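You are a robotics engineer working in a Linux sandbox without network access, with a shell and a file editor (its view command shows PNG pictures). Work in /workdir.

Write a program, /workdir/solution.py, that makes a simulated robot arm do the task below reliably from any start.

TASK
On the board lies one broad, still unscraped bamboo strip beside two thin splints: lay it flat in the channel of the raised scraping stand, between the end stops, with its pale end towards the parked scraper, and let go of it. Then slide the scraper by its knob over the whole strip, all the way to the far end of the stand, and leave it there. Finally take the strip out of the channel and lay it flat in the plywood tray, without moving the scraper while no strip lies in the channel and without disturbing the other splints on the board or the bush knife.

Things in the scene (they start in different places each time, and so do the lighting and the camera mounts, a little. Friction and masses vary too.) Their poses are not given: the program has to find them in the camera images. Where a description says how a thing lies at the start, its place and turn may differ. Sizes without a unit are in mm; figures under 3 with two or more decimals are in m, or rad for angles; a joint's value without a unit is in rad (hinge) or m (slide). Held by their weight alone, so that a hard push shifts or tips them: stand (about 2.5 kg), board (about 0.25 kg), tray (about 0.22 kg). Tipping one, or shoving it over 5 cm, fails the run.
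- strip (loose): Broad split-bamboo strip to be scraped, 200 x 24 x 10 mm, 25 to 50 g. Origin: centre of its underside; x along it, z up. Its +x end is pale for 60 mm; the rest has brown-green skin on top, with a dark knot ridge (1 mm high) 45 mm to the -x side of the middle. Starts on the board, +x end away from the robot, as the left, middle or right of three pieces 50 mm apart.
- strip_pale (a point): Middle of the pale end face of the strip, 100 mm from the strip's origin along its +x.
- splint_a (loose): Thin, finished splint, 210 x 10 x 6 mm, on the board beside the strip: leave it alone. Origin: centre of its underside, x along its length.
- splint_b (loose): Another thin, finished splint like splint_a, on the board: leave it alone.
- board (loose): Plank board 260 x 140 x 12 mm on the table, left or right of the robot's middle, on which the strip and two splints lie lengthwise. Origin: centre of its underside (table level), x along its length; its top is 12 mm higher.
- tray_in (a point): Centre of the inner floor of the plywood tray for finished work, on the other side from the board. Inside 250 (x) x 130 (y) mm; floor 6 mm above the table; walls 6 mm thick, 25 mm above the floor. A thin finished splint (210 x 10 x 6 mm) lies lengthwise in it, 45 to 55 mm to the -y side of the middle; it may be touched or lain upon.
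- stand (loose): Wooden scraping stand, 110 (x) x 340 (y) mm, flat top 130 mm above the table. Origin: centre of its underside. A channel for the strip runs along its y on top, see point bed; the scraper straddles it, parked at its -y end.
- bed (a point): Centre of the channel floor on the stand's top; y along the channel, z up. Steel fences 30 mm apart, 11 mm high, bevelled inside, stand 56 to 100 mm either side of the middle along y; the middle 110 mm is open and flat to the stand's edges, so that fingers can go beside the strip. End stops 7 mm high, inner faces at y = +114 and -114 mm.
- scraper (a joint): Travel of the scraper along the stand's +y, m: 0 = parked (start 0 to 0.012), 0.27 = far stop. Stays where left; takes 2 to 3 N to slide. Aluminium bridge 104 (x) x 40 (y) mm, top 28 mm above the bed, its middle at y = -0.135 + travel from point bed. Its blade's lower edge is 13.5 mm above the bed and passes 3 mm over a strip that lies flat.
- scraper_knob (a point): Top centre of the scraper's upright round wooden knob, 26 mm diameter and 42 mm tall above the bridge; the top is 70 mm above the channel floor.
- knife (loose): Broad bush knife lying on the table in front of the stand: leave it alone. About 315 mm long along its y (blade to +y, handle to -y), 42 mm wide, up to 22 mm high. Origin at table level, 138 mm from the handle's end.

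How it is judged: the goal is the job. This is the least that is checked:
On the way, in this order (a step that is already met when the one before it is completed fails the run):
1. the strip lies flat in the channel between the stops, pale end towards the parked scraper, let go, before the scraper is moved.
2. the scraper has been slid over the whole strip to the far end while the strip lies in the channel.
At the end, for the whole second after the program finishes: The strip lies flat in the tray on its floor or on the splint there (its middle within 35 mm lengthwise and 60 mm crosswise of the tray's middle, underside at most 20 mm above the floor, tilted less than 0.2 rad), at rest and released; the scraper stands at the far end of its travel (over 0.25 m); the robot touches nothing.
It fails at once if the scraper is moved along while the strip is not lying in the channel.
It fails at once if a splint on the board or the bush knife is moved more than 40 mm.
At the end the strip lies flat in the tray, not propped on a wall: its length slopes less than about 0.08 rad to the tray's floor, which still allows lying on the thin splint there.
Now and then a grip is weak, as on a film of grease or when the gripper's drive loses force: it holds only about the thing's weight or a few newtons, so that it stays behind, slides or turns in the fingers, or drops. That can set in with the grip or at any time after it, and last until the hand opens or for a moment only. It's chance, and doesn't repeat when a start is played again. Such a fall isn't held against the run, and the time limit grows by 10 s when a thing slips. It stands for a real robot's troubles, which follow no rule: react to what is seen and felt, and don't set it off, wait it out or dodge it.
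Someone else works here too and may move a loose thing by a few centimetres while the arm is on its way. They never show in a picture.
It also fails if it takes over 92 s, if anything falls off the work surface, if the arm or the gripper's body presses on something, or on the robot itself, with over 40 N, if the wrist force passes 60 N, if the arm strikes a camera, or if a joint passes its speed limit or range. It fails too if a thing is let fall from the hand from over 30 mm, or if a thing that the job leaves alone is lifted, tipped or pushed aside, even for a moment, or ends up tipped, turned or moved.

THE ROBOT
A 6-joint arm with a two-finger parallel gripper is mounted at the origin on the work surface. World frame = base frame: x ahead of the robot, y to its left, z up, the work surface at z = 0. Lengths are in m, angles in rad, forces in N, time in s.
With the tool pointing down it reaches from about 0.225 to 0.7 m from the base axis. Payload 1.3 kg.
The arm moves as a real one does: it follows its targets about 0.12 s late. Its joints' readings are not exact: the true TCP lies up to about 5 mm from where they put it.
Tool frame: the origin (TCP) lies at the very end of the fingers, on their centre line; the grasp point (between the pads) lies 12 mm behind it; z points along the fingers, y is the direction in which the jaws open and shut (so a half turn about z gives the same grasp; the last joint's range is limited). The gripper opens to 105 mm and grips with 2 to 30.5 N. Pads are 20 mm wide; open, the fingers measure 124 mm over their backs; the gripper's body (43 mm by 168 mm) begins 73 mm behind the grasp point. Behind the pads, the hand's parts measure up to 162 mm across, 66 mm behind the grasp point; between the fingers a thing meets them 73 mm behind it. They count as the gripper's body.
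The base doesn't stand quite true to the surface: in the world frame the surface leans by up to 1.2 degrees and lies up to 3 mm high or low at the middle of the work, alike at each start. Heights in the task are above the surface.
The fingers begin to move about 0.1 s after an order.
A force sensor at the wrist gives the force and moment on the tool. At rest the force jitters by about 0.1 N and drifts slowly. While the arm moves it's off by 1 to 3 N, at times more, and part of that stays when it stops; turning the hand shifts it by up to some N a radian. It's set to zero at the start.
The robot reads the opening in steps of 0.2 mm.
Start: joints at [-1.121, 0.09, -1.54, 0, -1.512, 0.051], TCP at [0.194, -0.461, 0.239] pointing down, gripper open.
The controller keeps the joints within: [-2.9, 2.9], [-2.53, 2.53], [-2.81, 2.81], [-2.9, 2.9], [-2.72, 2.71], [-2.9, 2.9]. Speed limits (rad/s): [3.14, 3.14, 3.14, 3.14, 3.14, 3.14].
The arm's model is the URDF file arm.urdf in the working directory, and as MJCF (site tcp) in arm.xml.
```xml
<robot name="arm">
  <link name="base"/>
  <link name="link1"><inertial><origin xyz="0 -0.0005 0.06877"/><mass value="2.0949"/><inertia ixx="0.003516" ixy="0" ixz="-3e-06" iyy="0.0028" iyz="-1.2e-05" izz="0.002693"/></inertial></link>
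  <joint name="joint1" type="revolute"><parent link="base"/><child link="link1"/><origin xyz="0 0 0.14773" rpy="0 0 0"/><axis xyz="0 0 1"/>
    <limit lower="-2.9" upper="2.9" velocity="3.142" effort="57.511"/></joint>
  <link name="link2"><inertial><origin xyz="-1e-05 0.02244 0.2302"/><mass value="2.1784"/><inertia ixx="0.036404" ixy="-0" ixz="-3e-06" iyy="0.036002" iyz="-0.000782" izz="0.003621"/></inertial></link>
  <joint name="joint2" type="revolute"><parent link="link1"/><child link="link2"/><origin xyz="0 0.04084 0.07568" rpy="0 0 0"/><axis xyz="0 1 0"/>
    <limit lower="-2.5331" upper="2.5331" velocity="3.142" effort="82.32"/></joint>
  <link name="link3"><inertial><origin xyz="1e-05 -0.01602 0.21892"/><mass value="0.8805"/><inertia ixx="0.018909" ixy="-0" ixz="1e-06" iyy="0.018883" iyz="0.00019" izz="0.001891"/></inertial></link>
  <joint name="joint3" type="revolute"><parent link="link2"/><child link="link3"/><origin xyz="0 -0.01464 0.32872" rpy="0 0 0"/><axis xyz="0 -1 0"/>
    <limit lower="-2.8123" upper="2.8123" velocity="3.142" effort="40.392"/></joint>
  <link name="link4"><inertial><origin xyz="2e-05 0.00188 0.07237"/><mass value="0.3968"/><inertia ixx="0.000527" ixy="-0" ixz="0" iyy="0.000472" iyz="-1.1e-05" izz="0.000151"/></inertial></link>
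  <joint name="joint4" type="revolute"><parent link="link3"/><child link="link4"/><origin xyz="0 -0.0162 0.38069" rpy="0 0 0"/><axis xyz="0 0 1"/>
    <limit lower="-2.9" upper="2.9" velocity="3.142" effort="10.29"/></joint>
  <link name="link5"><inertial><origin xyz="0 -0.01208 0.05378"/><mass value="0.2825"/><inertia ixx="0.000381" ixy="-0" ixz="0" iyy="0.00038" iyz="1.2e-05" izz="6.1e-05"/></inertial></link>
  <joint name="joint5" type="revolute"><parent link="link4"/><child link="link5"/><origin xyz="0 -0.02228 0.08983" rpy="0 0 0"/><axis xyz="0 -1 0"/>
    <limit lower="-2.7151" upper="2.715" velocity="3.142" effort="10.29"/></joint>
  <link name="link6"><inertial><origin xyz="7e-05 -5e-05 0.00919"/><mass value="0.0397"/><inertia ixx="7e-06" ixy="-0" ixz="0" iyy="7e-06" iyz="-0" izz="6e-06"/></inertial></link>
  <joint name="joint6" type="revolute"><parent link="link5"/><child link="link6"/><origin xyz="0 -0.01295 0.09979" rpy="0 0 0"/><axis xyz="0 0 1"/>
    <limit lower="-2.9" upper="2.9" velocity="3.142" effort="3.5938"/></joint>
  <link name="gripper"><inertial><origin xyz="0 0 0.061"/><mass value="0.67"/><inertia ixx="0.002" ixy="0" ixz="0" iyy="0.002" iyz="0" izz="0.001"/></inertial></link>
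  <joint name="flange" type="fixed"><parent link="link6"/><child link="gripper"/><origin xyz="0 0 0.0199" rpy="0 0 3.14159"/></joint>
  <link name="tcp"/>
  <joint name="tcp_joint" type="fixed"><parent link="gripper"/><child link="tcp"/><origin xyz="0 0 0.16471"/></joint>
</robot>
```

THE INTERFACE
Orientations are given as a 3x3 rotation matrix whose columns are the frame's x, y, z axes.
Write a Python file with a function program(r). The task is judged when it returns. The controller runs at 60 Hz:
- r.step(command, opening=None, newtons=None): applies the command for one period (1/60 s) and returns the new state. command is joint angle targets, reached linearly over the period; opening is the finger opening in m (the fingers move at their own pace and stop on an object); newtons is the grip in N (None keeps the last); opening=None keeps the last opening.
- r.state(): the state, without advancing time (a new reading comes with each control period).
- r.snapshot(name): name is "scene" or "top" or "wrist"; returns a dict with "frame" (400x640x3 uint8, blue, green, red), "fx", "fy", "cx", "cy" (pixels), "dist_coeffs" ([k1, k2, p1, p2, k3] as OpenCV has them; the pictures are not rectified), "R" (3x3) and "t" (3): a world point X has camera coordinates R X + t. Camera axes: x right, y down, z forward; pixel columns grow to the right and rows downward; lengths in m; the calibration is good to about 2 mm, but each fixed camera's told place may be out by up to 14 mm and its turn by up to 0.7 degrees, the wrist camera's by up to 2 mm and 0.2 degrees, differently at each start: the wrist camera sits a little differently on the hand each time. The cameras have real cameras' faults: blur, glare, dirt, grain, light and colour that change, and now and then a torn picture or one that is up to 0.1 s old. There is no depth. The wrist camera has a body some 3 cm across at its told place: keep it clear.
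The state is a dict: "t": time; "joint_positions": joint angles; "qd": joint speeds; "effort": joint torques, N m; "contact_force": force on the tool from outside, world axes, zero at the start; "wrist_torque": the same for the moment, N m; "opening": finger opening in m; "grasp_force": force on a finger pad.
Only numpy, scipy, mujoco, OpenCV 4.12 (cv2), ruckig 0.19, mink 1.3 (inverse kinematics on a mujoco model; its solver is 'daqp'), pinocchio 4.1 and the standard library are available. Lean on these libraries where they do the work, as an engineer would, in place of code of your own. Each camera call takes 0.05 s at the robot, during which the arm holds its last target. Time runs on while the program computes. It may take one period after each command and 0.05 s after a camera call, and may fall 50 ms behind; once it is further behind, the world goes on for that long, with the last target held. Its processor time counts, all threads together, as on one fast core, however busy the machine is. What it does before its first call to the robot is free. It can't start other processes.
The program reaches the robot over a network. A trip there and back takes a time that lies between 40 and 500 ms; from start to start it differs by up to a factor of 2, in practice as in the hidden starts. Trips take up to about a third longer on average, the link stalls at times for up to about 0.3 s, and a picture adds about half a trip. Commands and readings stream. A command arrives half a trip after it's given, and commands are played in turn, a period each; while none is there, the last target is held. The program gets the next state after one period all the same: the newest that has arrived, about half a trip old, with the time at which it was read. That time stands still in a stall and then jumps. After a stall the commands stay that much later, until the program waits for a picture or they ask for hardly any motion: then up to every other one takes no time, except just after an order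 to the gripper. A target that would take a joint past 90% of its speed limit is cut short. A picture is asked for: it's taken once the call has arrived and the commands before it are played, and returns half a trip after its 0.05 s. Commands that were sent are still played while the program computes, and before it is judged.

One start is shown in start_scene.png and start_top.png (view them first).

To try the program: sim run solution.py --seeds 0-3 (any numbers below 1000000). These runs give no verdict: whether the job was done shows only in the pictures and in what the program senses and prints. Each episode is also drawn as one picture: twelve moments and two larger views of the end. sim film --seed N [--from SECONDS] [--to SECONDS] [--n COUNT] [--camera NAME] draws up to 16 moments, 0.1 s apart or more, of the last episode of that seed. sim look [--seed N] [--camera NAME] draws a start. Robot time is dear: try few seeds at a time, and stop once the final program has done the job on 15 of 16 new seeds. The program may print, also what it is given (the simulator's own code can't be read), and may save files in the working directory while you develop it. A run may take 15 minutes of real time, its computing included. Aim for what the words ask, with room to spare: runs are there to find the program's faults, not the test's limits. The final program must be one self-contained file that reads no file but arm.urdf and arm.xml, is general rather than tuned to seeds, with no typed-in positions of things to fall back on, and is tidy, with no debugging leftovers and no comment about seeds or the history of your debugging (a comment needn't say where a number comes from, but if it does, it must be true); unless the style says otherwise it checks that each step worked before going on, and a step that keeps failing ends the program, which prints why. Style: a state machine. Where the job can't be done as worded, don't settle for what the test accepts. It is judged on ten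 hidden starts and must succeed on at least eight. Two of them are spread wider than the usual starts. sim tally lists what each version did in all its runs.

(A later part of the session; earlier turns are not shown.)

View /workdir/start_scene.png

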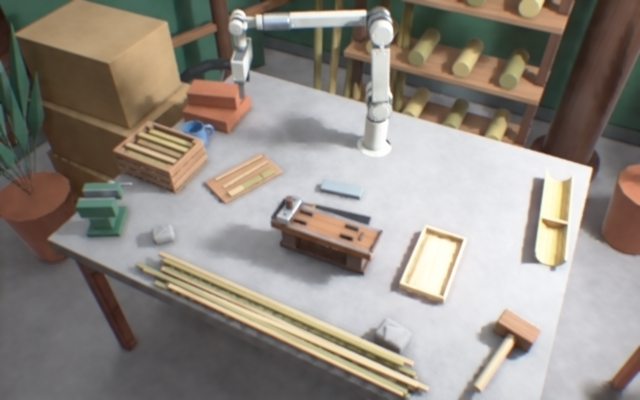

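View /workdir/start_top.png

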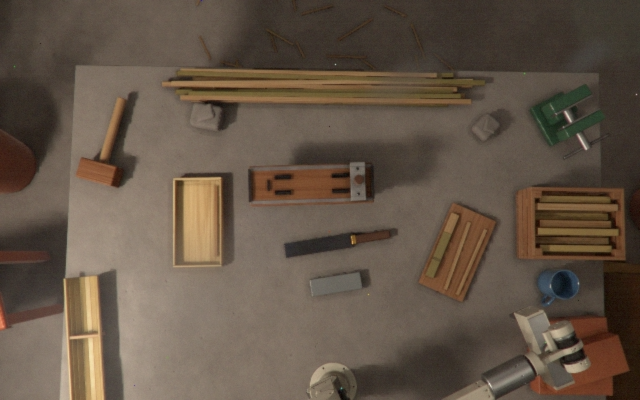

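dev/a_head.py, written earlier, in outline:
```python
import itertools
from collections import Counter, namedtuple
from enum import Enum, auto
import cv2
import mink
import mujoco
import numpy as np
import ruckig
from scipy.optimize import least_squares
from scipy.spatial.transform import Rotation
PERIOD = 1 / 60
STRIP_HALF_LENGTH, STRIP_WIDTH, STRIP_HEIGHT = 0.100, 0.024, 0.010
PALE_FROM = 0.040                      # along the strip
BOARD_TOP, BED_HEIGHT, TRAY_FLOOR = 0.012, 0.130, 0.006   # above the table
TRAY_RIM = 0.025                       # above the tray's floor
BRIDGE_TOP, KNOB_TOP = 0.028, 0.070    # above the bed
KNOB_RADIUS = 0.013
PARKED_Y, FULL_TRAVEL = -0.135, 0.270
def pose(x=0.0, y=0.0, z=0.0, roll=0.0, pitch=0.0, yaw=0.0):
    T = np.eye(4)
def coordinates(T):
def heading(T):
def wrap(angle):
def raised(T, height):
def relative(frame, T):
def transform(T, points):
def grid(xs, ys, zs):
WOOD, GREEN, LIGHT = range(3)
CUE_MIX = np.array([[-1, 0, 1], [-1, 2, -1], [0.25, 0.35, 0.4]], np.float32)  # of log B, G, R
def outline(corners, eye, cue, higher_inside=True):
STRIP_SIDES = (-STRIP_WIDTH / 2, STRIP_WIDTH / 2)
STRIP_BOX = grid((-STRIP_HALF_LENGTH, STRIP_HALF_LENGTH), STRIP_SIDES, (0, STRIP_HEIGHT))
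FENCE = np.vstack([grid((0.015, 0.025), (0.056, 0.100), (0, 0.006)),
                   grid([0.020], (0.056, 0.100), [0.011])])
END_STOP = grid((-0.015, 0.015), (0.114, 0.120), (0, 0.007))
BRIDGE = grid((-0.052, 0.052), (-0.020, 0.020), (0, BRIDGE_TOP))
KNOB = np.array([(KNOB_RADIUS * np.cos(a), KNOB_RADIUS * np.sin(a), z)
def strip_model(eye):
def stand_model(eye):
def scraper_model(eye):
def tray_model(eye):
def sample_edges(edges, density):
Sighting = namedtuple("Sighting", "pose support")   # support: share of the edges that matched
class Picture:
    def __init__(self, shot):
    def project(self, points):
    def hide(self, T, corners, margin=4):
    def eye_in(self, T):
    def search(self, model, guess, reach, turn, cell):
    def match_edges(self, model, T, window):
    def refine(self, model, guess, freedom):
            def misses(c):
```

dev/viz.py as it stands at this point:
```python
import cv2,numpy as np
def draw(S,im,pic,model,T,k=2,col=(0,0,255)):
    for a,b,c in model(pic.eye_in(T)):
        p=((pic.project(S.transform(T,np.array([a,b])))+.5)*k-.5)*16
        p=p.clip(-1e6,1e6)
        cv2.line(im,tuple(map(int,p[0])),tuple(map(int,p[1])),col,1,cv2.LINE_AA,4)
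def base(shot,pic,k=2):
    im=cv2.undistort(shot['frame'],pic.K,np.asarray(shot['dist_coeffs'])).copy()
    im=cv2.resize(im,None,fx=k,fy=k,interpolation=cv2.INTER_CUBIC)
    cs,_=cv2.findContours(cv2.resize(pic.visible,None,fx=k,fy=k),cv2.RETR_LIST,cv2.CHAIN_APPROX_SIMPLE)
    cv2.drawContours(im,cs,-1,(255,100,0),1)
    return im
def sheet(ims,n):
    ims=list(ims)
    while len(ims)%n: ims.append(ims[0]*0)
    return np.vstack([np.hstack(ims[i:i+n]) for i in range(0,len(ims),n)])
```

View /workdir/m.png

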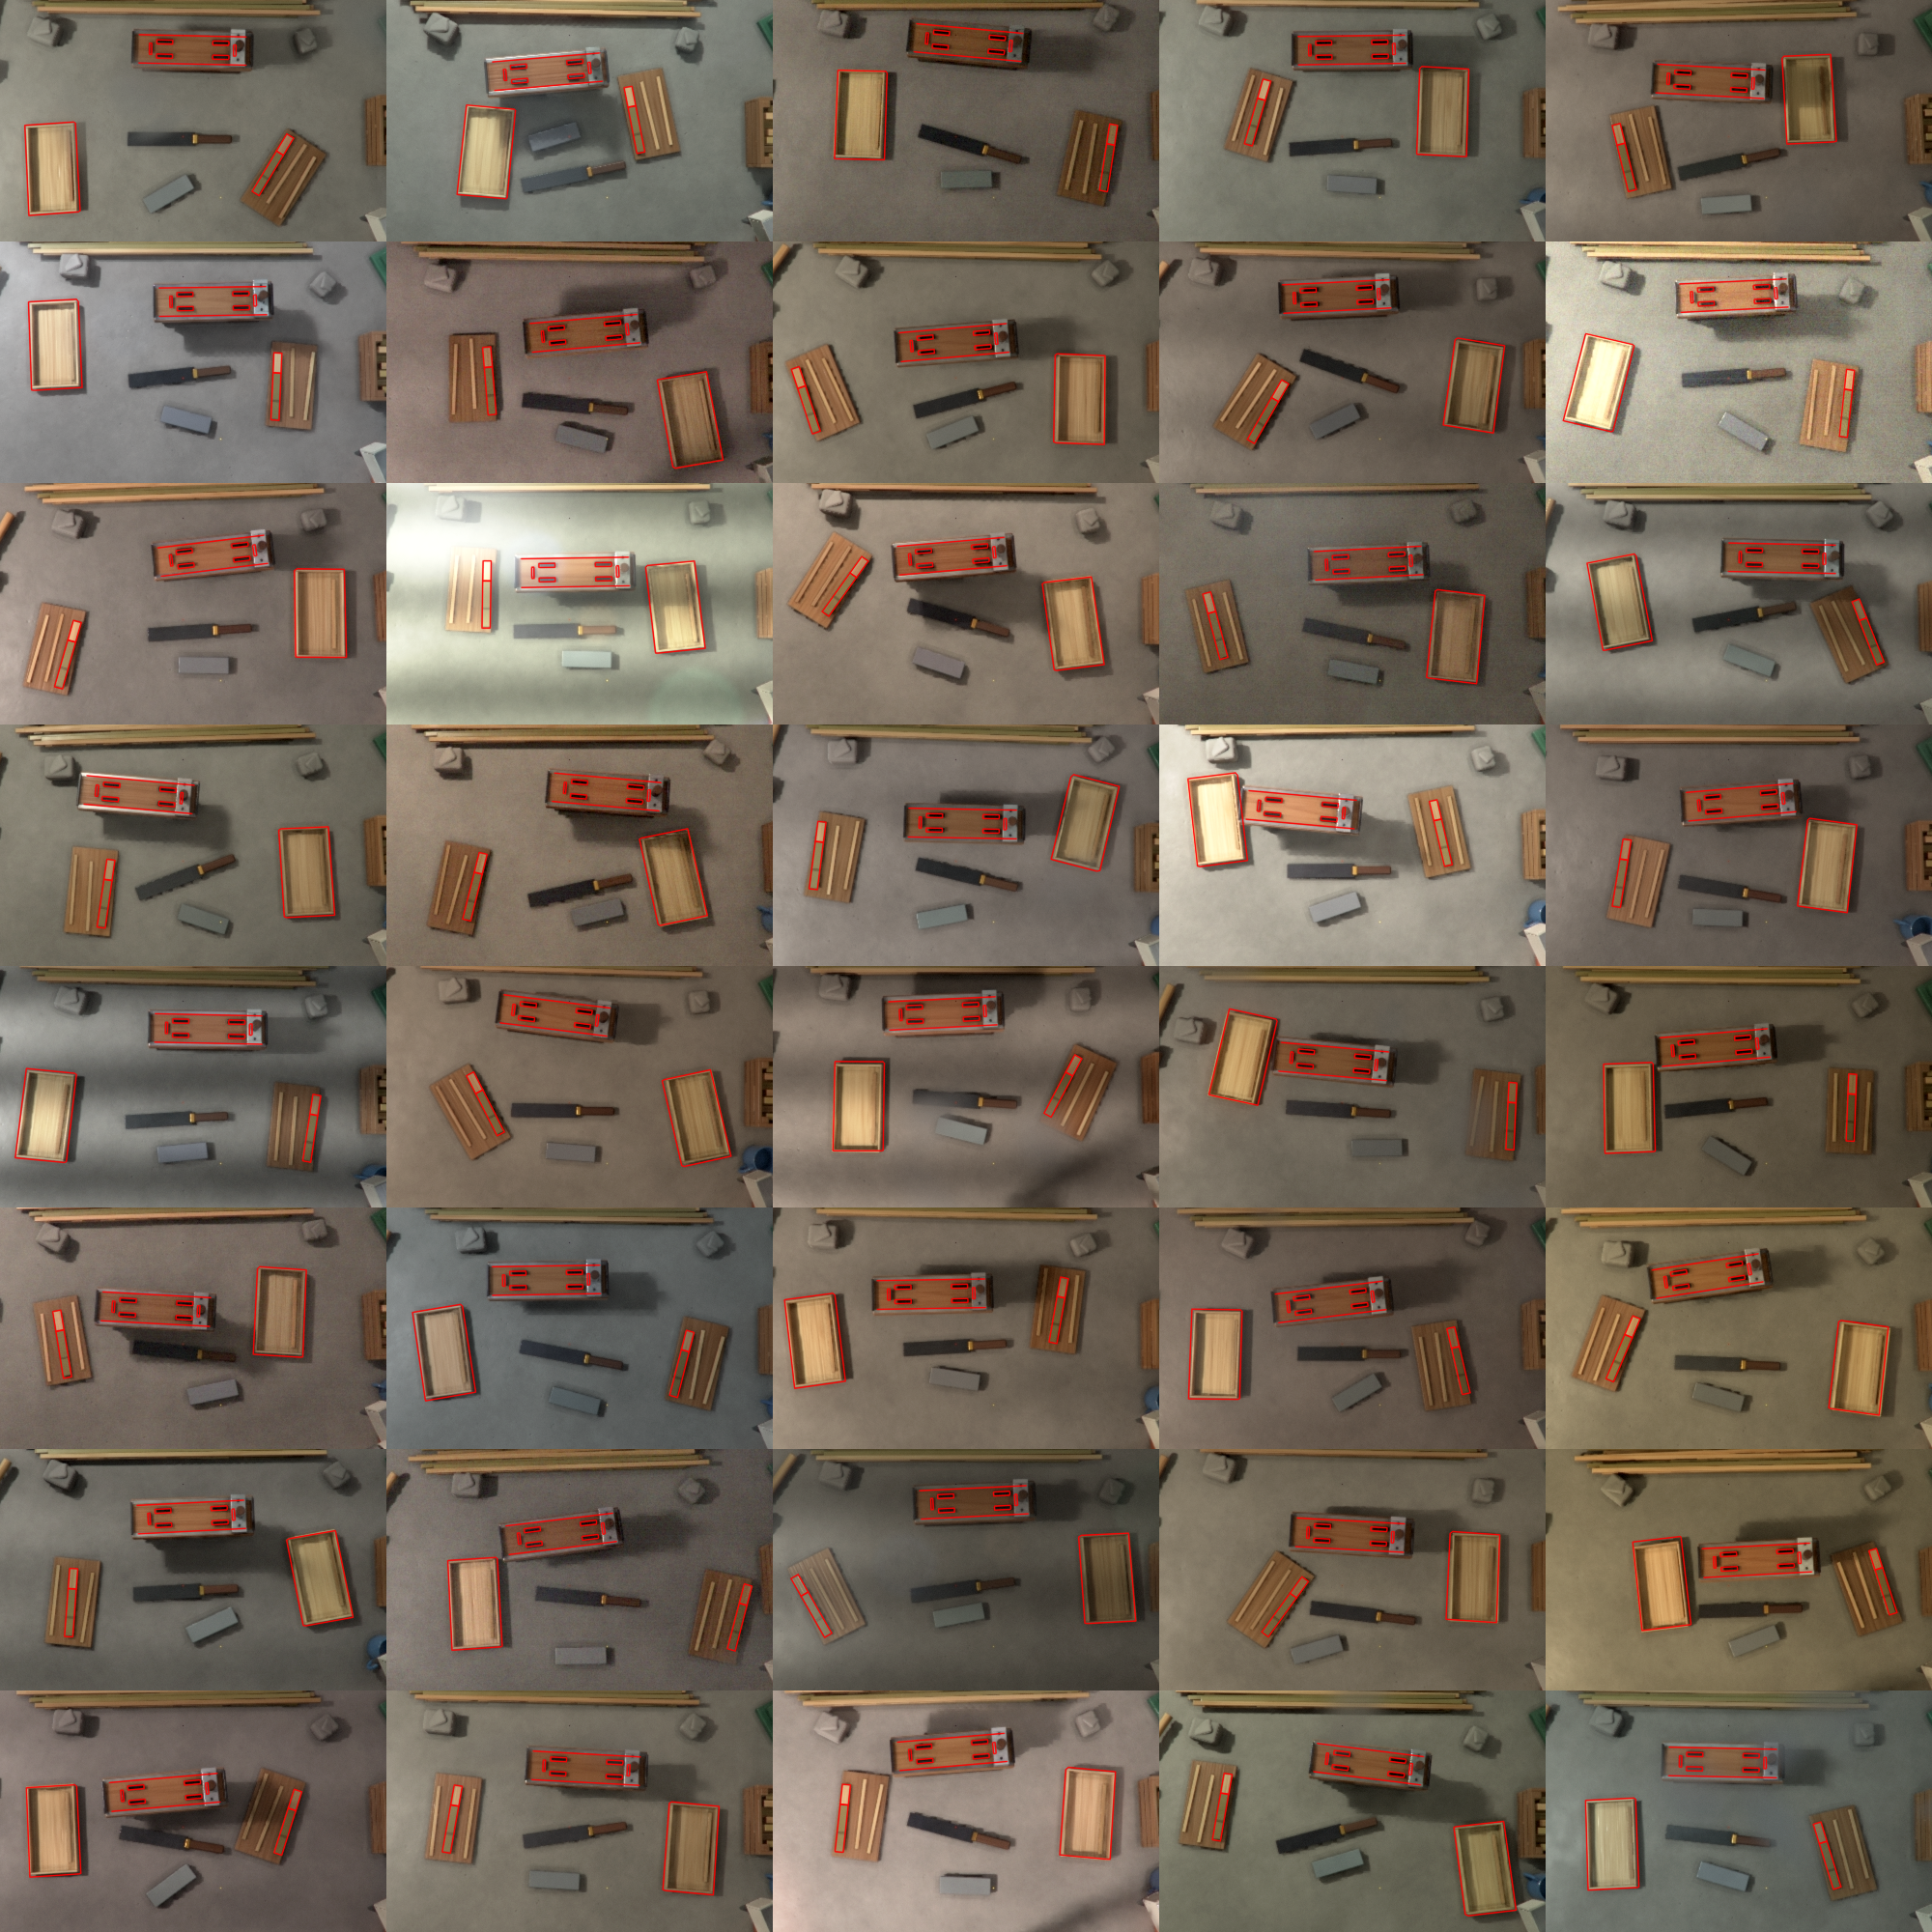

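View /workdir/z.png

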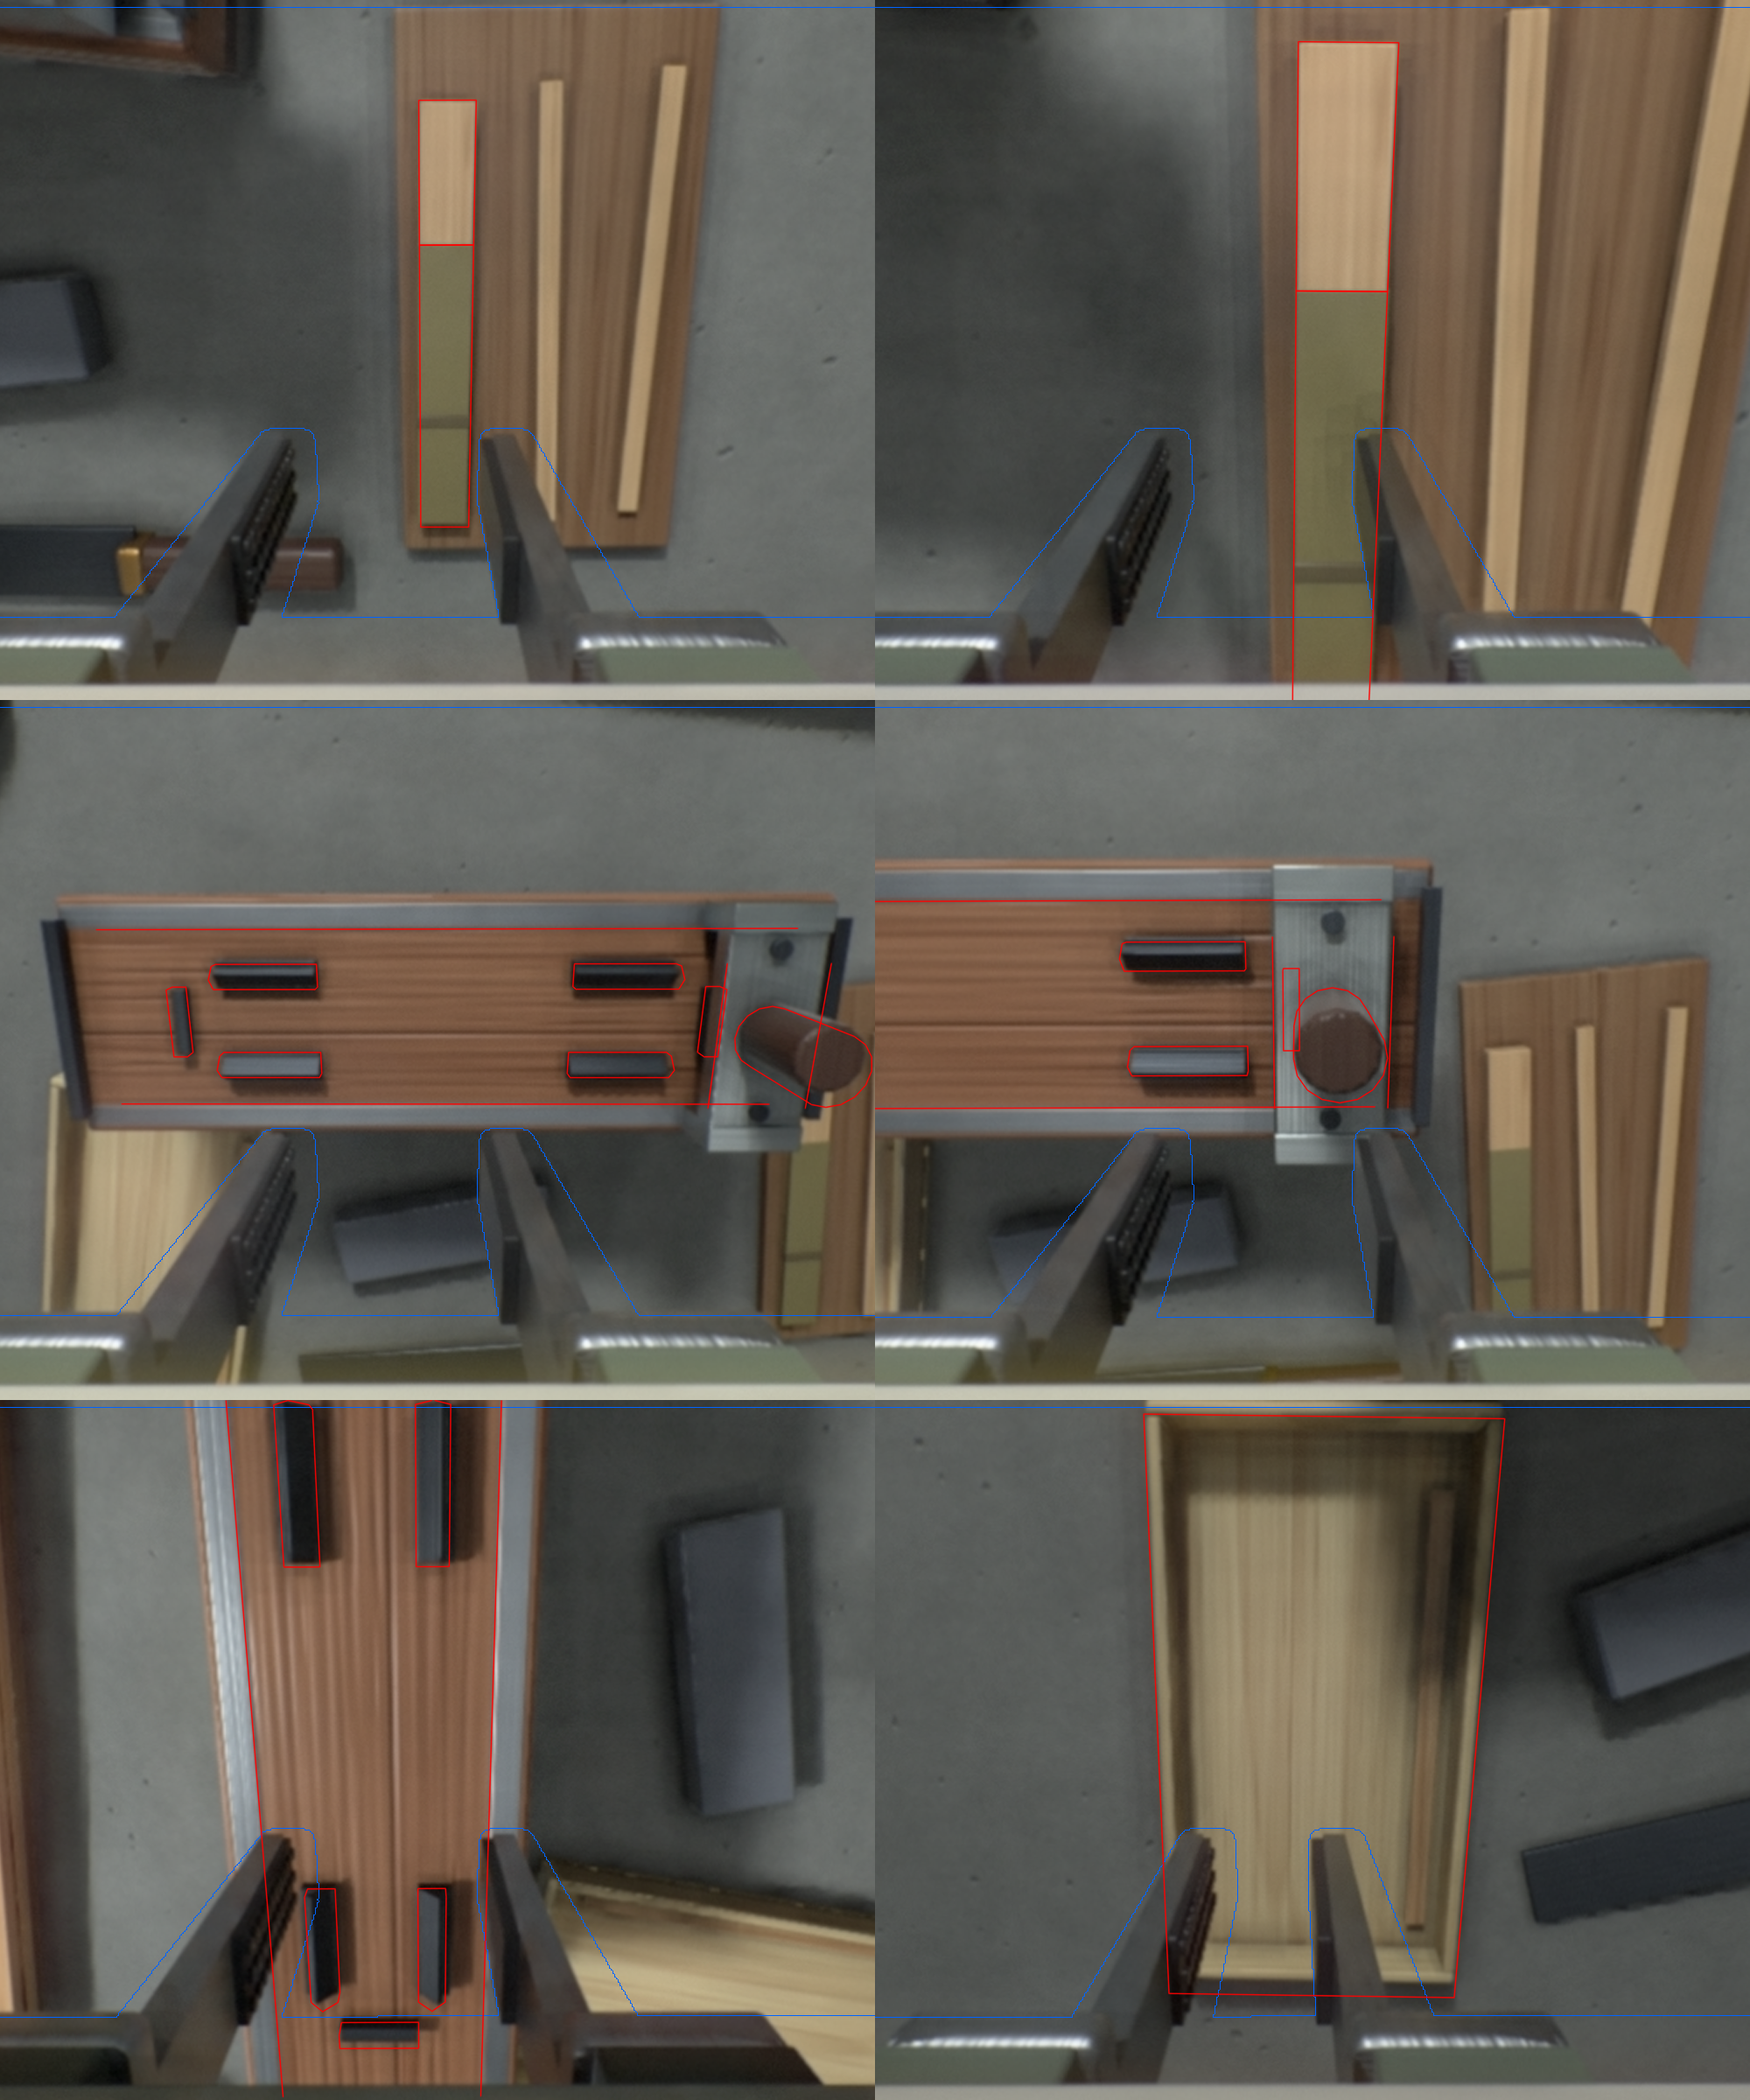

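```bash
cd /workdir; cat > dev/cal.py <<'E'
import sys,pickle,time; sys.path.insert(0,'dev')
import a_head as S; from a_head import *; from viz import *
np.set_printoptions(suppress=True,precision=4,linewidth=150)
shots,_=pickle.load(open('data/p1.pkl','rb')); ims=[]
for tag,c,pp,R in shots[1:]:
    p=Picture(c)
    if tag in('stand130','knob','stand130r','stand60r','strip150','strip60'):
        g=pose(.6355,.068,.1267,yaw=.1) if 'strip' not in tag else pose(.5147,-.1935,.0235,yaw=.183+np.pi/2)
        k=.00025
        H=p.P@g@np.array([[0,-k,.06],[-k,0,.18],[0,0,0],[0,0,1]])
        im=cv2.warpPerspective(base(c,p,1),H,(1440,480),flags=cv2.INTER_CUBIC|cv2.WARP_INVERSE_MAP)
        cu=cv2.warpPerspective(p.cues,H,(1440,480),flags=cv2.INTER_CUBIC|cv2.WARP_INVERSE_MAP)
        from scipy.signal import find_peaks
        def pk(v,o):
            d=np.gradient(cv2.GaussianBlur(v[None],(0,0),2)[0]); i,_=find_peaks(abs(d),height=.008); return [(float(round(o-j*.25,2)),int(d[j]*1000)) for j in i]
        q=1 if 'strip' in tag else 0
        print(tag)
        for n,(a,b) in dict(mid=(660,780),plus=(360,460),minus=(980,1080)).items(): print('  ',n,pk(cu[:,a:b,q].mean(1),60))
        print('   y',pk(cu[220:260,:,q].mean(0),180)); print('   yf',pk(cu[150:170,:,q].mean(0),180))
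        x=cu[...,q]; x=cv2.applyColorMap(np.clip((x+.2)/.9*255,0,255).astype(np.uint8),cv2.COLORMAP_TURBO)
        ims.append(np.hstack([im[:,200:1240],x[:,200:1240]]))
cv2.imwrite('z.png',np.vstack([ims[i] for i in(0,2,4,5)]))
E
python3 dev/cal.py; python3 -c "import scipy;print(scipy.__version__)"
```

View /workdir/z.png

```text
strip150
   mid [(13.25, 11), (-13.0, -12)]
   plus [(13.0, 11), (-13.5, -15)]
   minus []
   y [(101.0, 12), (-40.0, -8)]
   yf []
strip60
   mid [(12.25, 15), (-13.0, -18)]
   plus [(12.0, 15), (-13.5, -15)]
   minus [(-12.25, -10)]
   y [(112.25, -11), (109.25, 9), (100.5, 21), (-40.25, -10), (-100.5, -11)]
   yf [(119.75, 8)]
stand130
   mid [(54.0, 25), (50.0, -32), (39.0, 35), (-8.0, -17), (-10.5, 12), (-41.75, -31), (-52.75, 20), (-56.5, -21)]
   plus [(53.75, 24), (49.75, -31), (39.0, 35), (25.75, -35), (17.0, 12), (12.25, 23), (-8.25, -12), (-10.5, 9), (-16.75, -35), (-29.25, 26), (-41.5, -28), (-52.5, 19), (-56.5, -15)]
   minus [(54.0, 26), (49.5, -33), (39.0, 36), (25.0, -38), (17.5, 14), (12.0, 23), (-6.25, 10), (-8.5, -13), (-17.75, -40), (-29.25, 33), (-42.25, -30), (-52.75, 20), (-56.75, -19)]
   y [(176.75, -9), (167.5, 36), (122.5, -32), (116.25, 44), (-114.5, -34), (-117.75, 12), (-122.0, -28), (-136.25, 8), (-168.5, -9), (-174.5, 22)]
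   yf [(176.5, -10), (167.5, 40), (103.25, -26), (58.25, 42), (-56.0, -43), (-101.25, 30), (-116.75, -25), (-121.5, -24), (-165.5, 11), (-168.25, -22), (-175.0, 12)]
knob
   mid [(54.75, 26), (50.75, -35), (40.25, 39), (-5.5, 8), (-7.25, -17), (-9.5, 9), (-41.0, -35), (-51.75, 24), (-55.25, -21)]
   plus [(54.25, 27), (50.5, -34), (40.5, 40), (25.75, -38), (19.5, 12), (13.75, 21), (-7.25, -9), (-16.5, -39), (-28.25, 27), (-41.25, -30), (-51.5, 24)]
   minus [(54.5, 28), (51.0, -36), (40.0, 41), (26.75, -47), (18.5, 19), (14.5, 21), (-2.75, -9), (-5.25, 10), (-7.25, -19), (-9.75, 10), (-16.0, -43), (-28.75, 35), (-41.0, -36), (-52.0, 24), (-55.5, -22)]
   y [(98.5, 50), (-109.0, -39), (-153.75, 39), (-164.5, -43), (-171.0, 11), (-179.0, 12)]
   yf [(93.25, -9), (63.75, 11), (59.0, 51), (-52.5, -30), (-98.0, 41), (-108.5, -40), (-154.0, 41), (-164.5, -45), (-171.0, 10)]
stand130r
   mid [(55.75, 15), (52.0, -20), (41.5, 26), (-5.5, -20), (-8.0, 17), (-38.75, -33), (-50.0, 29), (-54.0, -29)]
   plus [(46.5, -10), (41.25, 30), (28.25, -30), (16.5, 24), (9.75, -9), (-5.75, -12), (-8.0, 8), (-14.0, -31), (-25.5, 29), (-39.0, -31), (-44.75, 14)]
   minus [(55.5, 19), (52.0, -25), (41.5, 36), (28.75, -36), (16.75, 25), (-1.0, -9), (-3.75, 12), (-5.75, -15), (-8.25, 9), (-14.25, -33), (-25.75, 32), (-33.5, 8), (-35.75, -8), (-39.0, -35), (-50.25, 32), (-53.75, -31)]
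   y [(176.25, -8), (166.75, 40), (121.5, -29), (115.25, 51), (-117.75, -32)]
   yf [(176.0, -9), (166.25, 36), (100.0, -23), (57.25, 34), (-55.0, -8), (-58.25, -41), (-100.5, 32), (-116.75, -39)]
stand60r
   mid [(55.0, 17), (52.0, -26), (41.5, 34), (35.5, 10), (33.0, -8), (30.5, 10), (28.25, -8), (-5.5, -27), (-7.75, 20), (-39.0, -42), (-49.75, 39), (-53.25, -37)]
   plus [(37.25, 11), (28.5, -39), (23.5, 12), (16.75, 32), (9.75, -9), (-3.75, 9), (-5.75, -14), (-7.75, 9), (-13.75, -41), (-25.25, 38), (-38.5, -23), (-46.5, -10)]
   minus [(55.0, 25), (52.0, -35), (41.5, 47), (29.0, -45), (24.0, 11), (17.0, 35), (6.5, -8), (4.5, 8), (-1.25, -10), (-3.75, 12), (-5.75, -16), (-8.0, 10), (-13.75, -44), (-25.5, 40), (-39.25, -46), (-50.0, 44), (-53.25, -42)]
   y [(151.25, 14), (145.25, 23), (122.5, -35), (114.75, 50), (-103.5, -93)]
   yf [(151.25, 18), (145.25, 24), (100.75, -22), (56.25, 42), (-55.75, -8), (-58.25, -45), (-101.75, 41), (-103.5, -67)]
1.16.1
```

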